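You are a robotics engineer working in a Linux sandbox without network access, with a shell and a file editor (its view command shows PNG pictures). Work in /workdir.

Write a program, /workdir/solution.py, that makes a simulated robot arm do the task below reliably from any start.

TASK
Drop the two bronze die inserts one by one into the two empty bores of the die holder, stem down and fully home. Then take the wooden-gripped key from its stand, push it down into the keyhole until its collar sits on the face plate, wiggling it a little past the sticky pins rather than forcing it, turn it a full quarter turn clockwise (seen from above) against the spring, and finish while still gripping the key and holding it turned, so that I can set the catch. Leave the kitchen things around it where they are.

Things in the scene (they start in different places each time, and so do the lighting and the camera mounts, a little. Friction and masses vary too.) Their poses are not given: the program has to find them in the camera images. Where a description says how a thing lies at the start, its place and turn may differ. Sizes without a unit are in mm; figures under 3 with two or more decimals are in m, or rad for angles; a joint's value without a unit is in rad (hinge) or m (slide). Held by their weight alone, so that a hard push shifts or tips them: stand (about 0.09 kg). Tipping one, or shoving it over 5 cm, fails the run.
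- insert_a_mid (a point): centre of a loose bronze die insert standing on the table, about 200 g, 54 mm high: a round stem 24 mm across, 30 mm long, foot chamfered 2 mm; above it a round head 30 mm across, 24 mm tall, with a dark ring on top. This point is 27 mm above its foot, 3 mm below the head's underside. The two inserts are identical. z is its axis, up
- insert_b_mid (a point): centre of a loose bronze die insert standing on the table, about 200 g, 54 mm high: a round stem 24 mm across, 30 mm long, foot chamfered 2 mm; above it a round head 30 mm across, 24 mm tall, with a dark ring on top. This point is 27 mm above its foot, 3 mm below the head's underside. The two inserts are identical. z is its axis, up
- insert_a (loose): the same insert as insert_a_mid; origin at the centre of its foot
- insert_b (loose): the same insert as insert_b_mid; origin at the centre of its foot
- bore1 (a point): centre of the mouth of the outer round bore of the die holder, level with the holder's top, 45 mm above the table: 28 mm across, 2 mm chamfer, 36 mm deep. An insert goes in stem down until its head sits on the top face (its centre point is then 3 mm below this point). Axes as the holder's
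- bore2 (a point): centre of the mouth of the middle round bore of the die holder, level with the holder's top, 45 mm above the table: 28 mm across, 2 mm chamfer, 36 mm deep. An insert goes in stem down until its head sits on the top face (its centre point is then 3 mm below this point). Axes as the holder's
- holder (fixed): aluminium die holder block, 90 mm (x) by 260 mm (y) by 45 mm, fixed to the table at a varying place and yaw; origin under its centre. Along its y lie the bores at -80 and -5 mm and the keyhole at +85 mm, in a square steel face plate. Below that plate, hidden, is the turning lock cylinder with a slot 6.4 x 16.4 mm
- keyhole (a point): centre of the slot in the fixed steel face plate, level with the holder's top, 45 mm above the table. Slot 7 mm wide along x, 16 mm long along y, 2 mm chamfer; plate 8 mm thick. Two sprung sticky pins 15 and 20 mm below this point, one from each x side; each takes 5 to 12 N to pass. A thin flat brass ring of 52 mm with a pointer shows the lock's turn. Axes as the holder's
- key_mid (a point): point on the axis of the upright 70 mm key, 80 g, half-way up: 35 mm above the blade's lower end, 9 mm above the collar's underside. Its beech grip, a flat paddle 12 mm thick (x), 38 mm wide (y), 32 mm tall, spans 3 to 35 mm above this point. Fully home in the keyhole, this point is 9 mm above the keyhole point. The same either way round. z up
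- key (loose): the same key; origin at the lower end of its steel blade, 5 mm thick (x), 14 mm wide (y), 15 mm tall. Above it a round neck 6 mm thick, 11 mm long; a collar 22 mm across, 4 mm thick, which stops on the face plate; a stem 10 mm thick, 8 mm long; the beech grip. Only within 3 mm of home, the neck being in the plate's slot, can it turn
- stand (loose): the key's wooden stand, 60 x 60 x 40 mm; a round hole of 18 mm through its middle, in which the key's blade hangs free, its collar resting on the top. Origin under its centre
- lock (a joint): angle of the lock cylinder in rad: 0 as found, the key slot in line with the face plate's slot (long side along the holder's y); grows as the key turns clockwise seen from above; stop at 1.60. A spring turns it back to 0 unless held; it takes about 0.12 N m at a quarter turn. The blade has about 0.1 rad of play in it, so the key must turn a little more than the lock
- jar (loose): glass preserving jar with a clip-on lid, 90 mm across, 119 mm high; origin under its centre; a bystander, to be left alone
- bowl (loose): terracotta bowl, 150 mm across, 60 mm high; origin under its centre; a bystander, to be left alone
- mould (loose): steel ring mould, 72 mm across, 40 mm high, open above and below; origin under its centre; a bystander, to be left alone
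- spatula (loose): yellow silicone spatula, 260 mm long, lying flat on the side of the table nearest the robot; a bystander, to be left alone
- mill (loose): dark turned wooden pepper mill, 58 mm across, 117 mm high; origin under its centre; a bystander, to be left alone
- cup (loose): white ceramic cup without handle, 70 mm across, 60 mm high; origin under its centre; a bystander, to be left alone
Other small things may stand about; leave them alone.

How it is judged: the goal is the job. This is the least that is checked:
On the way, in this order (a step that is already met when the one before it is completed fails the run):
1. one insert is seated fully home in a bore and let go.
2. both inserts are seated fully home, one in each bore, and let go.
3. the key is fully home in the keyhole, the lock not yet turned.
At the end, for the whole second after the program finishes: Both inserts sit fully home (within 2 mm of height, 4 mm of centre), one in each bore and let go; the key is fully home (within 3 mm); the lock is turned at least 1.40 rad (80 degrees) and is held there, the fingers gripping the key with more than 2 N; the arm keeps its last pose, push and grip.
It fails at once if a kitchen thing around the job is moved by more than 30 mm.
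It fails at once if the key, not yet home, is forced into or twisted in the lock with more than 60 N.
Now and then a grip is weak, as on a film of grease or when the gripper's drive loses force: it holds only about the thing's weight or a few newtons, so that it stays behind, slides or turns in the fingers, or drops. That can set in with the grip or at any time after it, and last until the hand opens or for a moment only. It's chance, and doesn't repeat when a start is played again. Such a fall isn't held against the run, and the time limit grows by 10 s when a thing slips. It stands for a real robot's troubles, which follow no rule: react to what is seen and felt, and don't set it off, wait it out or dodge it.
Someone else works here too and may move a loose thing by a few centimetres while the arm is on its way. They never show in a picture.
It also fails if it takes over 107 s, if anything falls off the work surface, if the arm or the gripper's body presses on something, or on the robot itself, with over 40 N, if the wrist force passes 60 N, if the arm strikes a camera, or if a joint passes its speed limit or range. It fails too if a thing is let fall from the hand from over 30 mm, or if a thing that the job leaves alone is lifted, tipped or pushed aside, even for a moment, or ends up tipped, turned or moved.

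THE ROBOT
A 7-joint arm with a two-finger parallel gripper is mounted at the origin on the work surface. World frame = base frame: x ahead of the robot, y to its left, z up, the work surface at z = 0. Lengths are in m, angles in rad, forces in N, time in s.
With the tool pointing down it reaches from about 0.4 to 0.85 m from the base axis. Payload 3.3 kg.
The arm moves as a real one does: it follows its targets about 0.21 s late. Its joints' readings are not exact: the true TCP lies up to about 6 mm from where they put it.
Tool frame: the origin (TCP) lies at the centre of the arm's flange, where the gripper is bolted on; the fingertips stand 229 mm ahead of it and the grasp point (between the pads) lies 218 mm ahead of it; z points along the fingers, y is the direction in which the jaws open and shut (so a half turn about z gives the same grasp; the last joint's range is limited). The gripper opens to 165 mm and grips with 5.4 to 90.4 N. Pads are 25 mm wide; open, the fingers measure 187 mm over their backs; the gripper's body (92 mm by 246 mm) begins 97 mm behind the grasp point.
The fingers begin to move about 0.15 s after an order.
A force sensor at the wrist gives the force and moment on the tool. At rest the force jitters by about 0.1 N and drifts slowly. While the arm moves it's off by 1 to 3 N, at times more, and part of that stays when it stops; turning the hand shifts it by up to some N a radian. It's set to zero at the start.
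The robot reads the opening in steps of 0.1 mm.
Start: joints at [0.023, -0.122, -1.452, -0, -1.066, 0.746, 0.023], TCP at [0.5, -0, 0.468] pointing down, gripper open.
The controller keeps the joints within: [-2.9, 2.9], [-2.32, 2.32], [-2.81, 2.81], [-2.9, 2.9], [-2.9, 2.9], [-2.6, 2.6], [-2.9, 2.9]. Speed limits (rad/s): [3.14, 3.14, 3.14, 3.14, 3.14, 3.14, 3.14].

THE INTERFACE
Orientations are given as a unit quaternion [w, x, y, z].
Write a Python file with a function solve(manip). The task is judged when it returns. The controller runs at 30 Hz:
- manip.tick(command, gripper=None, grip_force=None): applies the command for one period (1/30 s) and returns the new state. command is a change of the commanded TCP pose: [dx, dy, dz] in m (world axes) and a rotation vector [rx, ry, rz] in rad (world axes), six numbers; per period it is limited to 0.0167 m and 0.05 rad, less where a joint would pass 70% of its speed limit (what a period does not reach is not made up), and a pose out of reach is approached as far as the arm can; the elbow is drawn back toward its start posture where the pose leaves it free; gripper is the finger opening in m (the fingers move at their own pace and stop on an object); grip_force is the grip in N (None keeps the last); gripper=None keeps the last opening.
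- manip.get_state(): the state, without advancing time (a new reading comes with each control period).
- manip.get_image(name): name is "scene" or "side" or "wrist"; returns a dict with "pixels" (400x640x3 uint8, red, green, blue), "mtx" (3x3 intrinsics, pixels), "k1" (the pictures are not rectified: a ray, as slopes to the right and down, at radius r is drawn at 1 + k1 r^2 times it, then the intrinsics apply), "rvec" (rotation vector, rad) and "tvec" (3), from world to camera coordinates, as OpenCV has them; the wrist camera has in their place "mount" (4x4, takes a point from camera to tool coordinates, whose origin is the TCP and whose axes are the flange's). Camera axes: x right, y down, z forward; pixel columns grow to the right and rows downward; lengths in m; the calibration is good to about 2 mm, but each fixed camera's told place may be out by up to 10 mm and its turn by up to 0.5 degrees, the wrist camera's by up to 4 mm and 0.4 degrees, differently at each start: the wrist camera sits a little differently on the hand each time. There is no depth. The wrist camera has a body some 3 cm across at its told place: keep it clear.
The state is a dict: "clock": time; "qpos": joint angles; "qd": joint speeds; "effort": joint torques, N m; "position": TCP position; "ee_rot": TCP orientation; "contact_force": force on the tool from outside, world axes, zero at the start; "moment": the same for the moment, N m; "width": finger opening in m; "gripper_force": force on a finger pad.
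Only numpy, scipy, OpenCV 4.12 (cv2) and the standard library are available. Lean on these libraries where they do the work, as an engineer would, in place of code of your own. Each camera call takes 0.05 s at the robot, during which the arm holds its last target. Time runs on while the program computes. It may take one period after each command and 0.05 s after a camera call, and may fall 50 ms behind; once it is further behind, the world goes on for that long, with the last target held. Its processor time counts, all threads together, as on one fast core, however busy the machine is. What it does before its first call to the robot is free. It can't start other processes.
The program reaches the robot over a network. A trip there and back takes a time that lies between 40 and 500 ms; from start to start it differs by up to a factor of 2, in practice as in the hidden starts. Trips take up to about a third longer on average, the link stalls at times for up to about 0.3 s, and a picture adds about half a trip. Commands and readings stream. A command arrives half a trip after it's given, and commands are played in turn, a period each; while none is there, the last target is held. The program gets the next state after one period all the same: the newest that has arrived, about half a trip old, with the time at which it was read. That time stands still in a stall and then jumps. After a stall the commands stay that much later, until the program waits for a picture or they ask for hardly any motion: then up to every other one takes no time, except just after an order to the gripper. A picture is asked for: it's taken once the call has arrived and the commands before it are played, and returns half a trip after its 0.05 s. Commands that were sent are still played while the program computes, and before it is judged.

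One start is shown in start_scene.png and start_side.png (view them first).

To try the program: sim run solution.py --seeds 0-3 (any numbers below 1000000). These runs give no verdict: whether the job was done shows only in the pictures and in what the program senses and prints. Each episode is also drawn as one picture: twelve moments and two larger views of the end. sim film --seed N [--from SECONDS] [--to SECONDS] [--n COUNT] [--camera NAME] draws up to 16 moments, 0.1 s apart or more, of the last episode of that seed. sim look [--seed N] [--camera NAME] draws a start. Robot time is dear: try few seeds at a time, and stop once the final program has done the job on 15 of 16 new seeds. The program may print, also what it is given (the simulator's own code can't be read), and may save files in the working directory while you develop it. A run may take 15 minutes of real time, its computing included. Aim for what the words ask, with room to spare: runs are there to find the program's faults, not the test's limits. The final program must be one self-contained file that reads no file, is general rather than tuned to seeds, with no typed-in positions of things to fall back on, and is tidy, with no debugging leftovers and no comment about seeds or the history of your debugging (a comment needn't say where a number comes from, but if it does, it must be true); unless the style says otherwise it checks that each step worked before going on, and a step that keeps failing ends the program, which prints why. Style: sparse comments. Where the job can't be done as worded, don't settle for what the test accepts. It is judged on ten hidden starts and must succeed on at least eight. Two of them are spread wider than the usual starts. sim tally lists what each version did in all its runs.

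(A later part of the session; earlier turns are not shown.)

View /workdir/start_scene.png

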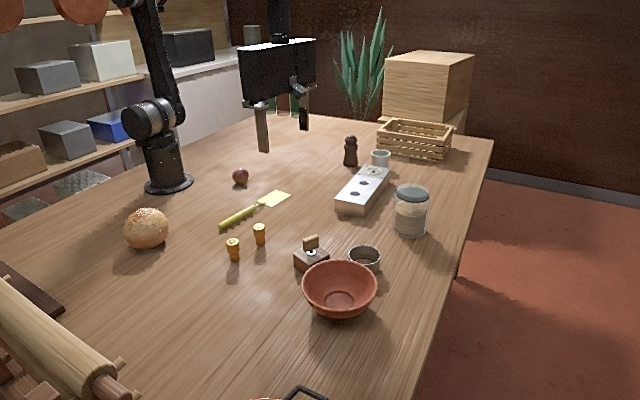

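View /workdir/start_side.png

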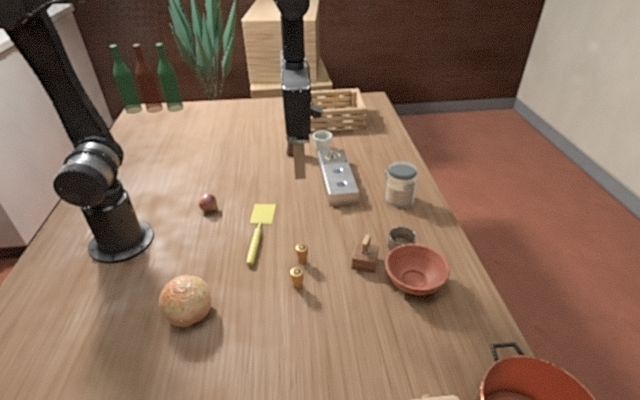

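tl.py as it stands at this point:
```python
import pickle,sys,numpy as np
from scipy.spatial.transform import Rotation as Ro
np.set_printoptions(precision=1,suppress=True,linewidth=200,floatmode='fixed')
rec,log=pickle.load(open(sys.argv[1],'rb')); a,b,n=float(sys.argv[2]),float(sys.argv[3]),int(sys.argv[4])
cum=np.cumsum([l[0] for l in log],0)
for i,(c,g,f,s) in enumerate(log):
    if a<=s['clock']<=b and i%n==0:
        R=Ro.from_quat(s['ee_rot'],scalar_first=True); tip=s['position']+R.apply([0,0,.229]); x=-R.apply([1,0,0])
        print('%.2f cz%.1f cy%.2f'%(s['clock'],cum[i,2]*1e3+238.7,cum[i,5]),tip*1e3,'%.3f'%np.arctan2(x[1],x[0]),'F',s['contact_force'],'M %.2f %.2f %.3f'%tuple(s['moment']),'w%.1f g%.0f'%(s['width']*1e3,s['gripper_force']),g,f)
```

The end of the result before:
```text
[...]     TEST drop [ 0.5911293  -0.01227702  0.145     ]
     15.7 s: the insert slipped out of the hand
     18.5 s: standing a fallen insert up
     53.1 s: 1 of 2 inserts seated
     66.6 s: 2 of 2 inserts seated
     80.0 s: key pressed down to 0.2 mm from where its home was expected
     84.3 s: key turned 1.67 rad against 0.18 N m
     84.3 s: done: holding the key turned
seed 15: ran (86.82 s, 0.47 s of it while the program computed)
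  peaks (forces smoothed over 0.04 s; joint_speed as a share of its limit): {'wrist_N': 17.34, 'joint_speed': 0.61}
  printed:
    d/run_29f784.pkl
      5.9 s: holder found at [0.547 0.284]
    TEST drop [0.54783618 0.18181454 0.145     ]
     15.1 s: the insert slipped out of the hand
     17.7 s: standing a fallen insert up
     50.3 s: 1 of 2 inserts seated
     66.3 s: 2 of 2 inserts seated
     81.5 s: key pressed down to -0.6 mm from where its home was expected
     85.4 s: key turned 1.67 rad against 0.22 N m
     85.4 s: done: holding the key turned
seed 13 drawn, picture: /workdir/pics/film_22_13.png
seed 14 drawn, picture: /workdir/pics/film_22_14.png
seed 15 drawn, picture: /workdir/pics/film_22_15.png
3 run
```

```bash
cd /workdir; sim film --seed 14 --from 18 --to 42 --n 12 --camera side; python3 tl.py d/run_9df223.pkl 34 39 8; python3 - <<'E'
import pickle,cv2,numpy as np
T=[]
for f,t in (('9df223',31.9),('9df223',52.1),('a58a88',18.5),('29f784',17.7)):
    rec,log=pickle.load(open(f'd/run_{f}.pkl','rb'))
    im=min(rec,key=lambda r:abs(r[2]['clock']-t))[1]; T.append(cv2.resize(im['pixels'][20:220,180:460,::-1],None,fx=1.7,fy=1.7))
cv2.imwrite('d/m1.png',np.hstack(T))
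E
```

View /workdir/d/m1.png

View /workdir/pics/film_22_13.png

```text
picture: /workdir/pics/part_0_14.png
34.21 cz47.3 cy1.36 [507.8  39.1 133.9] 1.356 F [ 1.2 -0.4  1.2] M 0.70 -0.17 -0.024 w54.0 g0 0.054 40.0
34.48 cz19.3 cy1.36 [508.9  38.5  92.9] 1.361 F [ 0.9 -0.1  0.7] M 0.77 -0.18 -0.020 w54.0 g0 0.054 40.0
34.75 cz19.3 cy1.36 [507.8  39.0  55.0] 1.363 F [ 0.7 -0.1 -0.7] M 0.79 -0.19 -0.025 w54.0 g0 0.054 40.0
35.02 cz19.3 cy1.36 [508.0  38.8  51.9] 1.362 F [1.3 1.7 6.5] M 0.48 0.15 -0.119 w54.0 g3 0.054 40.0
35.27 cz19.3 cy1.36 [508.0  38.8  51.9] 1.362 F [1.1 2.3 7.6] M 0.45 0.22 -0.141 w54.0 g4 0.054 40.0
35.55 cz19.3 cy1.36 [508.0  38.8  51.8] 1.362 F [1.2 2.4 8.3] M 0.44 0.25 -0.146 w54.0 g4 0.054 40.0
35.81 cz17.5 cy1.36 [508.0  38.8  51.7] 1.362 F [ 1.5  3.3 11.6] M 0.30 0.40 -0.183 w54.0 g6 0.054 40.0
36.08 cz17.5 cy1.36 [508.0  38.7  51.5] 1.362 F [ 1.7  4.0 14.6] M 0.17 0.54 -0.219 w54.0 g7 0.054 40.0
36.35 cz17.5 cy1.36 [508.0  38.7  51.5] 1.362 F [ 1.7  4.2 15.3] M 0.14 0.57 -0.226 w54.0 g8 0.054 40.0
36.62 cz17.5 cy1.36 [508.0  38.7  51.5] 1.362 F [ 1.7  4.4 15.7] M 0.13 0.57 -0.222 w54.0 g8 0.054 40.0
36.88 cz16.0 cy1.36 [507.9  38.7  51.5] 1.362 F [ 2.0  4.5 16.1] M 0.10 0.56 -0.211 w54.0 g8 0.054 40.0
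37.14 cz16.0 cy1.36 [507.9  38.7  51.4] 1.361 F [ 2.0  5.5 19.2] M 0.06 0.75 -0.290 w54.0 g9 0.054 40.0
37.42 cz16.0 cy1.36 [507.9  38.6  51.4] 1.361 F [ 1.8  5.9 19.6] M 0.05 0.77 -0.295 w54.0 g10 0.054 40.0
37.68 cz16.0 cy1.36 [507.9  38.6  51.3] 1.361 F [ 1.8  6.2 19.9] M 0.06 0.78 -0.304 w54.0 g10 0.054 40.0
37.95 cz8.8 cy1.36 [507.9  38.6  51.3] 1.361 F [ 1.8  6.4 21.2] M 0.02 0.85 -0.328 w54.0 g11 0.054 40.0
38.20 cz17.9 cy1.36 [507.9  38.5  50.9] 1.360 F [ 2.3 10.2 36.2] M -0.76 1.56 -0.464 w54.0 g18 0.054 40.0
38.48 cz17.9 cy1.36 [507.9  38.6  51.2] 1.362 F [ 2.1  7.9 24.3] M -0.02 1.00 -0.382 w54.0 g12 0.054 40.0
38.75 cz27.9 cy1.36 [507.9  38.6  51.3] 1.363 F [ 2.4  7.0 22.4] M 0.01 0.83 -0.321 w54.0 g11 0.054 40.0
```

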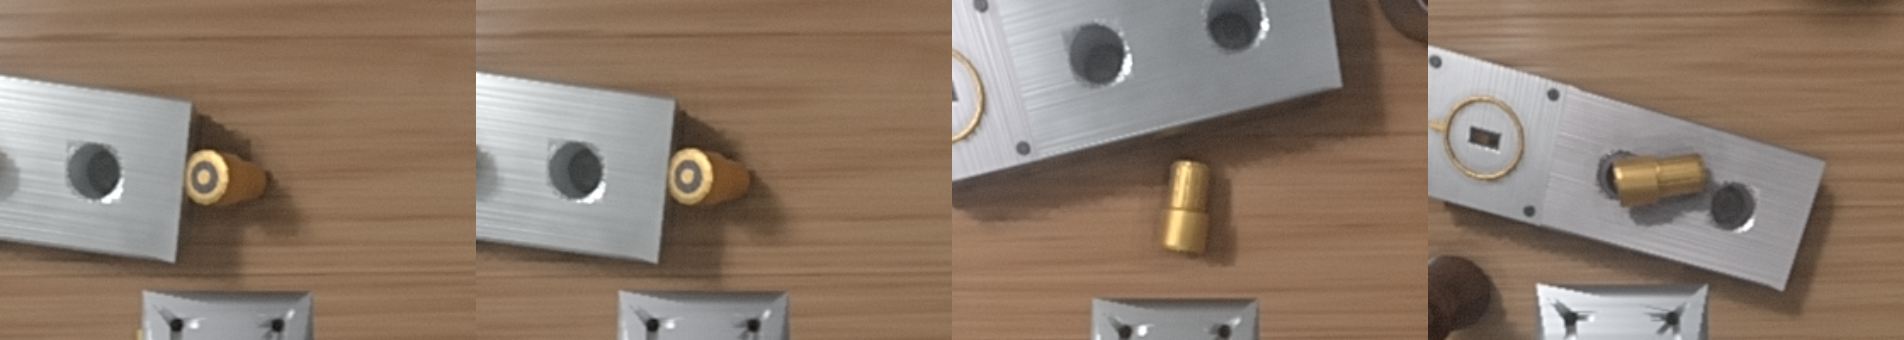

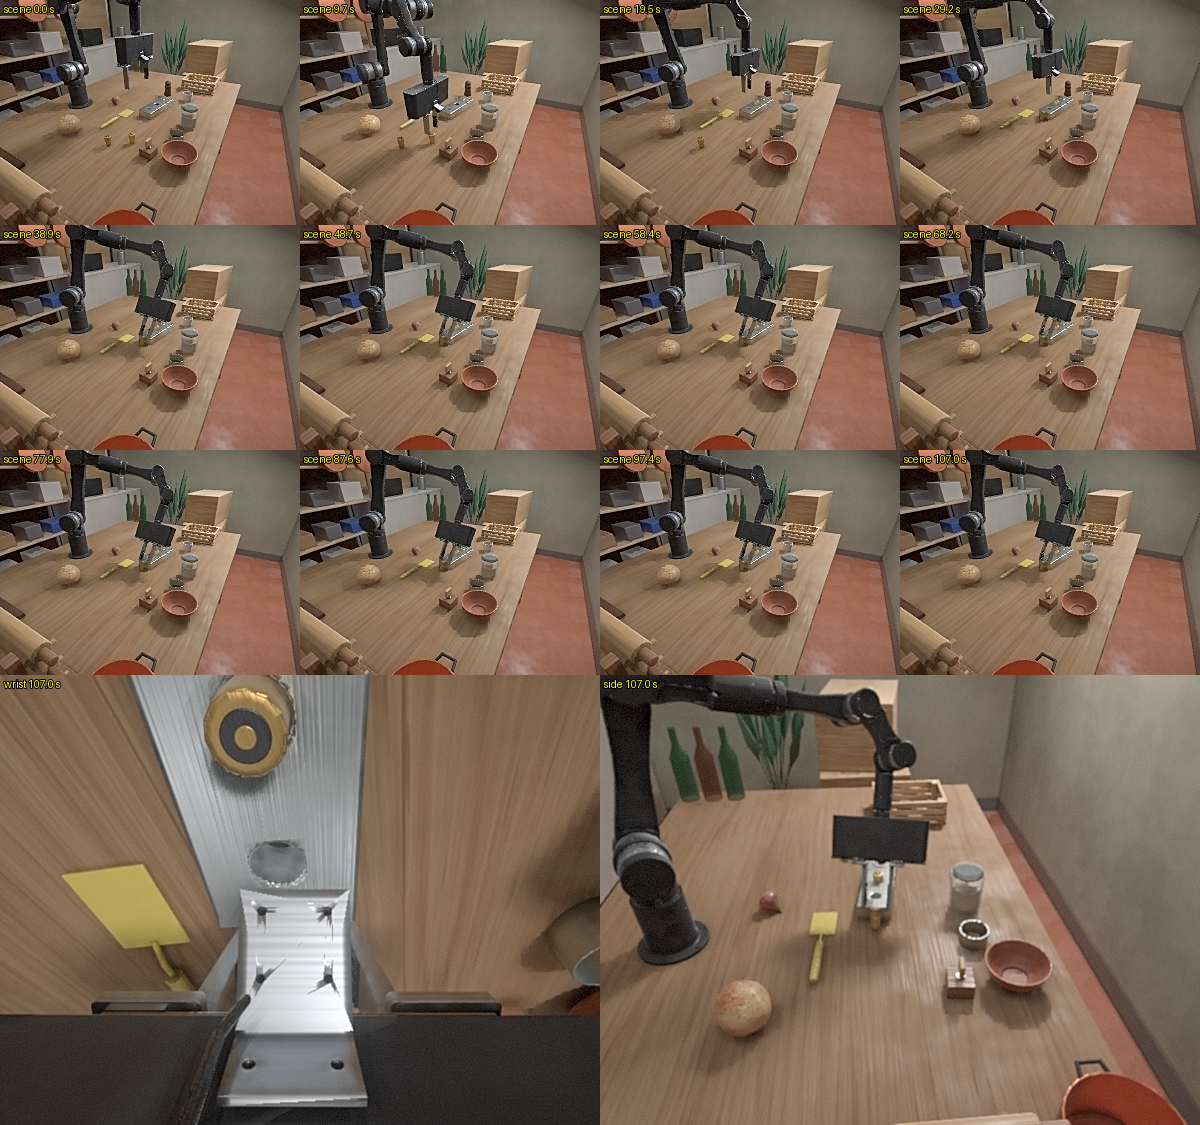

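View /workdir/pics/part_0_14.png

```bash
cd /workdir; python3 tl.py d/run_a58a88.pkl 22 42 14; python3 - <<'E'
import pickle,numpy as np
for f in ('a58a88','29f784'):
    rec,log=pickle.load(open(f'/workdir/d/run_{f}.pkl','rb')); q=np.array([l[3]['qpos'] for l in log]); print(q.min(0).round(2),q.max(0).round(2))
E
```

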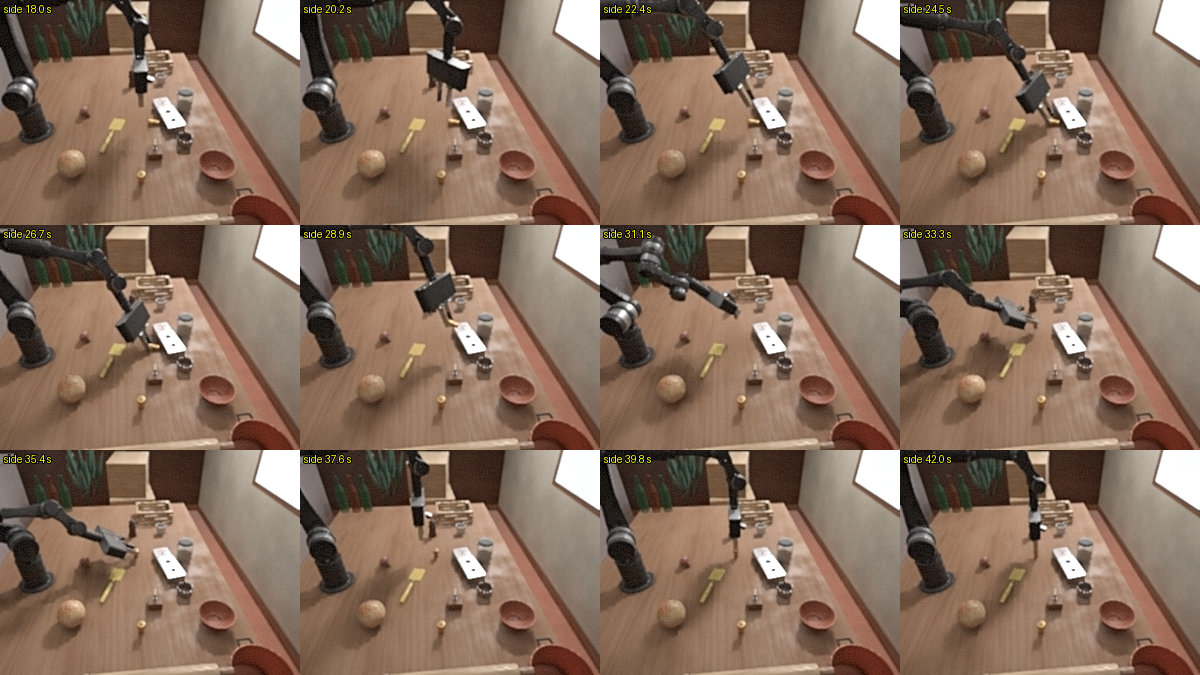

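```text
22.37 cz102.7 cy2.72 [577.7  13.3 135.4] 2.711 F [0.4 0.2 0.3] M 0.33 0.70 -0.003 w54.0 g0 0.054 40.0
22.83 cz19.3 cy2.72 [578.8  12.8  97.6] 2.717 F [ 0.6 -0.6  0.2] M 0.32 0.71 0.002 w54.0 g0 0.054 40.0
23.30 cz19.3 cy2.72 [578.1  12.4  51.8] 2.720 F [ 0.2  0.3 -0.1] M 0.32 0.70 -0.008 w54.0 g0 0.054 40.0
23.77 cz10.4 cy2.72 [577.8  12.3  48.2] 2.721 F [0.4 0.0 0.1] M 0.32 0.70 -0.008 w54.0 g0 0.054 40.0
24.24 cz-0.7 cy2.72 [577.7  12.3  37.2] 2.721 F [ 0.5  0.1 -0.2] M 0.31 0.71 -0.011 w54.0 g0 0.054 40.0
24.71 cz-11.5 cy2.72 [577.7  12.3  26.4] 2.721 F [ 0.4  0.2 -0.1] M 0.32 0.71 -0.011 w54.0 g0 0.054 40.0
25.17 cz-22.1 cy2.72 [577.7  12.3  15.8] 2.721 F [0.6 0.3 0.1] M 0.33 0.71 -0.005 w54.0 g0 0.054 40.0
25.64 cz-22.5 cy2.72 [578.1  12.2   7.0] 2.723 F [-13.3   3.4  20.4] M 0.16 1.46 -0.270 w54.0 g10 0.054 40.0
26.11 cz-21.5 cy2.72 [578.2  12.3   7.5] 2.729 F [-1.3 -0.1  3.9] M 0.19 0.63 -0.061 w54.0 g2 0.054 40.0
26.57 cz-21.5 cy2.72 [576.5  12.3   7.8] 2.723 F [ 0.6  0.1 -0.8] M 0.34 0.80 -0.023 w31.6 g40 0.0 40.0
27.04 cz-5.5 cy2.72 [577.5  12.3  13.7] 2.724 F [ 0.2 -0.2 -2.1] M 0.40 0.91 -0.012 w31.6 g40 0.0 40.0
27.51 cz96.9 cy2.72 [576.4  11.7  39.7] 2.722 F [ 0.2  0.4 -4.2] M 0.46 1.06 -0.026 w31.6 g40 0.0 40.0
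27.97 cz114.9 cy2.71 [579.1  12.3 138.8] 2.720 F [-0.2  0.5 -0.9] M 0.38 0.87 -0.011 w31.6 g40 0.0 40.0
28.43 cz122.1 cy2.61 [576.6  13.0 145.2] 2.687 F [-0.1 -0.0 -2.0] M 0.41 0.87 -0.009 w31.6 g40 0.0 40.0
28.90 cz136.2 cy2.34 [572.1  27.3 145.0] 2.534 F [ 0.1  0.5 -1.3] M 0.42 0.65 -0.017 w31.6 g40 0.0 40.0
29.38 cz145.0 cy1.92 [562.2  53.1 144.4] 2.206 F [ 0.1  0.7 -2.8] M 0.31 0.23 0.002 w31.6 g40 0.0 40.0
29.84 cz134.2 cy1.42 [550.6  83.2 143.6] 1.767 F [ 0.5 -0.4 -1.6] M -0.18 0.01 0.000 w31.6 g40 0.0 40.0
30.31 cz103.6 cy0.95 [535.3 115.1 144.0] 1.302 F [-0.3 -0.3 -1.9] M -0.71 0.21 0.009 w31.6 g40 0.0 40.0
30.77 cz68.8 cy0.59 [522.0 148.2 146.2] 0.865 F [ 0.8 -0.6 -2.7] M -0.90 0.81 0.003 w31.6 g40 0.0 40.0
31.23 cz46.5 cy0.40 [512.5 171.0 145.0] 0.538 F [-0.4  0.6 -1.4] M -0.73 1.30 0.023 w31.6 g40 0.0 40.0
31.71 cz40.7 cy0.35 [504.6 179.3 137.7] 0.370 F [ 1.1 -0.9 -1.3] M -0.68 1.47 -0.127 w31.6 g40 0.0 40.0
32.17 cz-27.0 cy0.35 [506.9 186.6 142.1] 0.349 F [ 0.6 -0.3  0.6] M -0.49 1.37 0.004 w31.6 g40 0.0 40.0
32.63 cz-34.3 cy0.35 [506.5 184.5  74.4] 0.348 F [-0.0 -0.1 -2.5] M -0.58 1.61 0.002 w31.6 g40 0.0 40.0
33.10 cz-38.3 cy0.35 [507.3 184.9  69.9] 0.352 F [ 0.3  0.2 -2.0] M -0.55 1.55 0.006 w31.6 g40 0.0 40.0
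33.56 cz-50.1 cy0.35 [507.1 184.8  61.6] 0.352 F [ 0.1  0.4 -1.7] M -0.56 1.55 0.002 w31.6 g40 0.0 40.0
34.03 cz-61.4 cy0.35 [507.2 184.9  50.3] 0.352 F [ 0.6  0.2 -1.1] M -0.55 1.54 0.005 w31.6 g40 0.0 40.0
34.50 cz-70.4 cy0.35 [508.3 185.5  41.8] 0.358 F [-0.5 -0.3  3.0] M -0.35 0.88 -0.010 w31.6 g40 0.0 40.0
34.97 cz-62.5 cy0.35 [508.6 185.3  41.6] 0.355 F [-0.4 -0.0  4.8] M -0.15 0.43 0.024 w31.6 g40 0.054 40.0
35.44 cz-2.9 cy0.35 [506.8 183.7  41.6] 0.354 F [ 0.5 -0.1 -1.1] M -0.48 1.32 0.006 w54.0 g0 0.054 40.0
35.91 cz35.7 cy0.34 [508.3 186.3 124.3] 0.363 F [-0.0  0.0  0.8] M -0.40 1.14 0.021 w54.0 g0 0.054 40.0
36.37 cz96.1 cy0.21 [497.6 183.8 131.5] 0.313 F [-0.6  0.3 -0.6] M -0.39 1.21 -0.012 w54.0 g0 0.054 40.0
36.83 cz133.7 cy0.04 [463.0 184.9 134.2] 0.154 F [-0.0  0.5  1.0] M -0.08 0.67 0.010 w54.0 g0 0.054 40.0
37.31 cz135.0 cy0.00 [432.9 184.7 134.1] 0.016 F [0.5 0.2 0.4] M 0.02 0.06 0.000 w54.0 g0 0.054 40.0
38.78 cz134.3 cy0.00 [428.1 185.1 135.0] 0.001 F [ 0.0  0.0 -0.1] M -0.00 0.01 0.003 w54.0 g0 0.054 40.0
39.24 cz100.0 cy0.00 [459.9 181.2 119.1] 0.006 F [-0.1  0.4 -0.3] M 0.01 0.01 -0.000 w54.0 g0 0.054 40.0
39.71 cz61.0 cy0.00 [504.2 174.1  85.8] 0.001 F [1.2 0.8 0.3] M 0.02 -0.04 -0.001 w54.0 g0 0.054 40.0
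40.18 cz61.0 cy0.00 [504.1 173.7  61.7] 0.002 F [-0.0  0.2 -0.3] M 0.01 -0.01 0.002 w54.0 g0 0.054 40.0
40.64 cz61.0 cy0.00 [503.2 173.3  60.1] 0.001 F [-0.0  0.2  0.1] M -0.00 0.01 0.008 w54.0 g0 0.054 40.0
41.11 cz61.0 cy0.00 [503.4 173.4  61.0] 0.001 F [ 0.3  0.3 -0.1] M -0.00 0.01 0.000 w54.0 g0 0.054 40.0
41.58 cz61.0 cy0.00 [503.4 173.4  61.0] 0.001 F [ 0.3  0.1 -0.0] M 0.00 0.01 -0.002 w54.0 g0 0.054 40.0
[-0.66 -1.04 -2.8  -0.48 -1.18 -0.52 -2.3 ] [ 0.62  0.39 -1.15  0.65 -0.77  0.87  0.58]
[-0.88 -0.64 -2.7  -0.86 -1.11 -0.33 -0.96] [ 0.79  0.47 -1.01  0.36  0.26  1.02  0.95]
```

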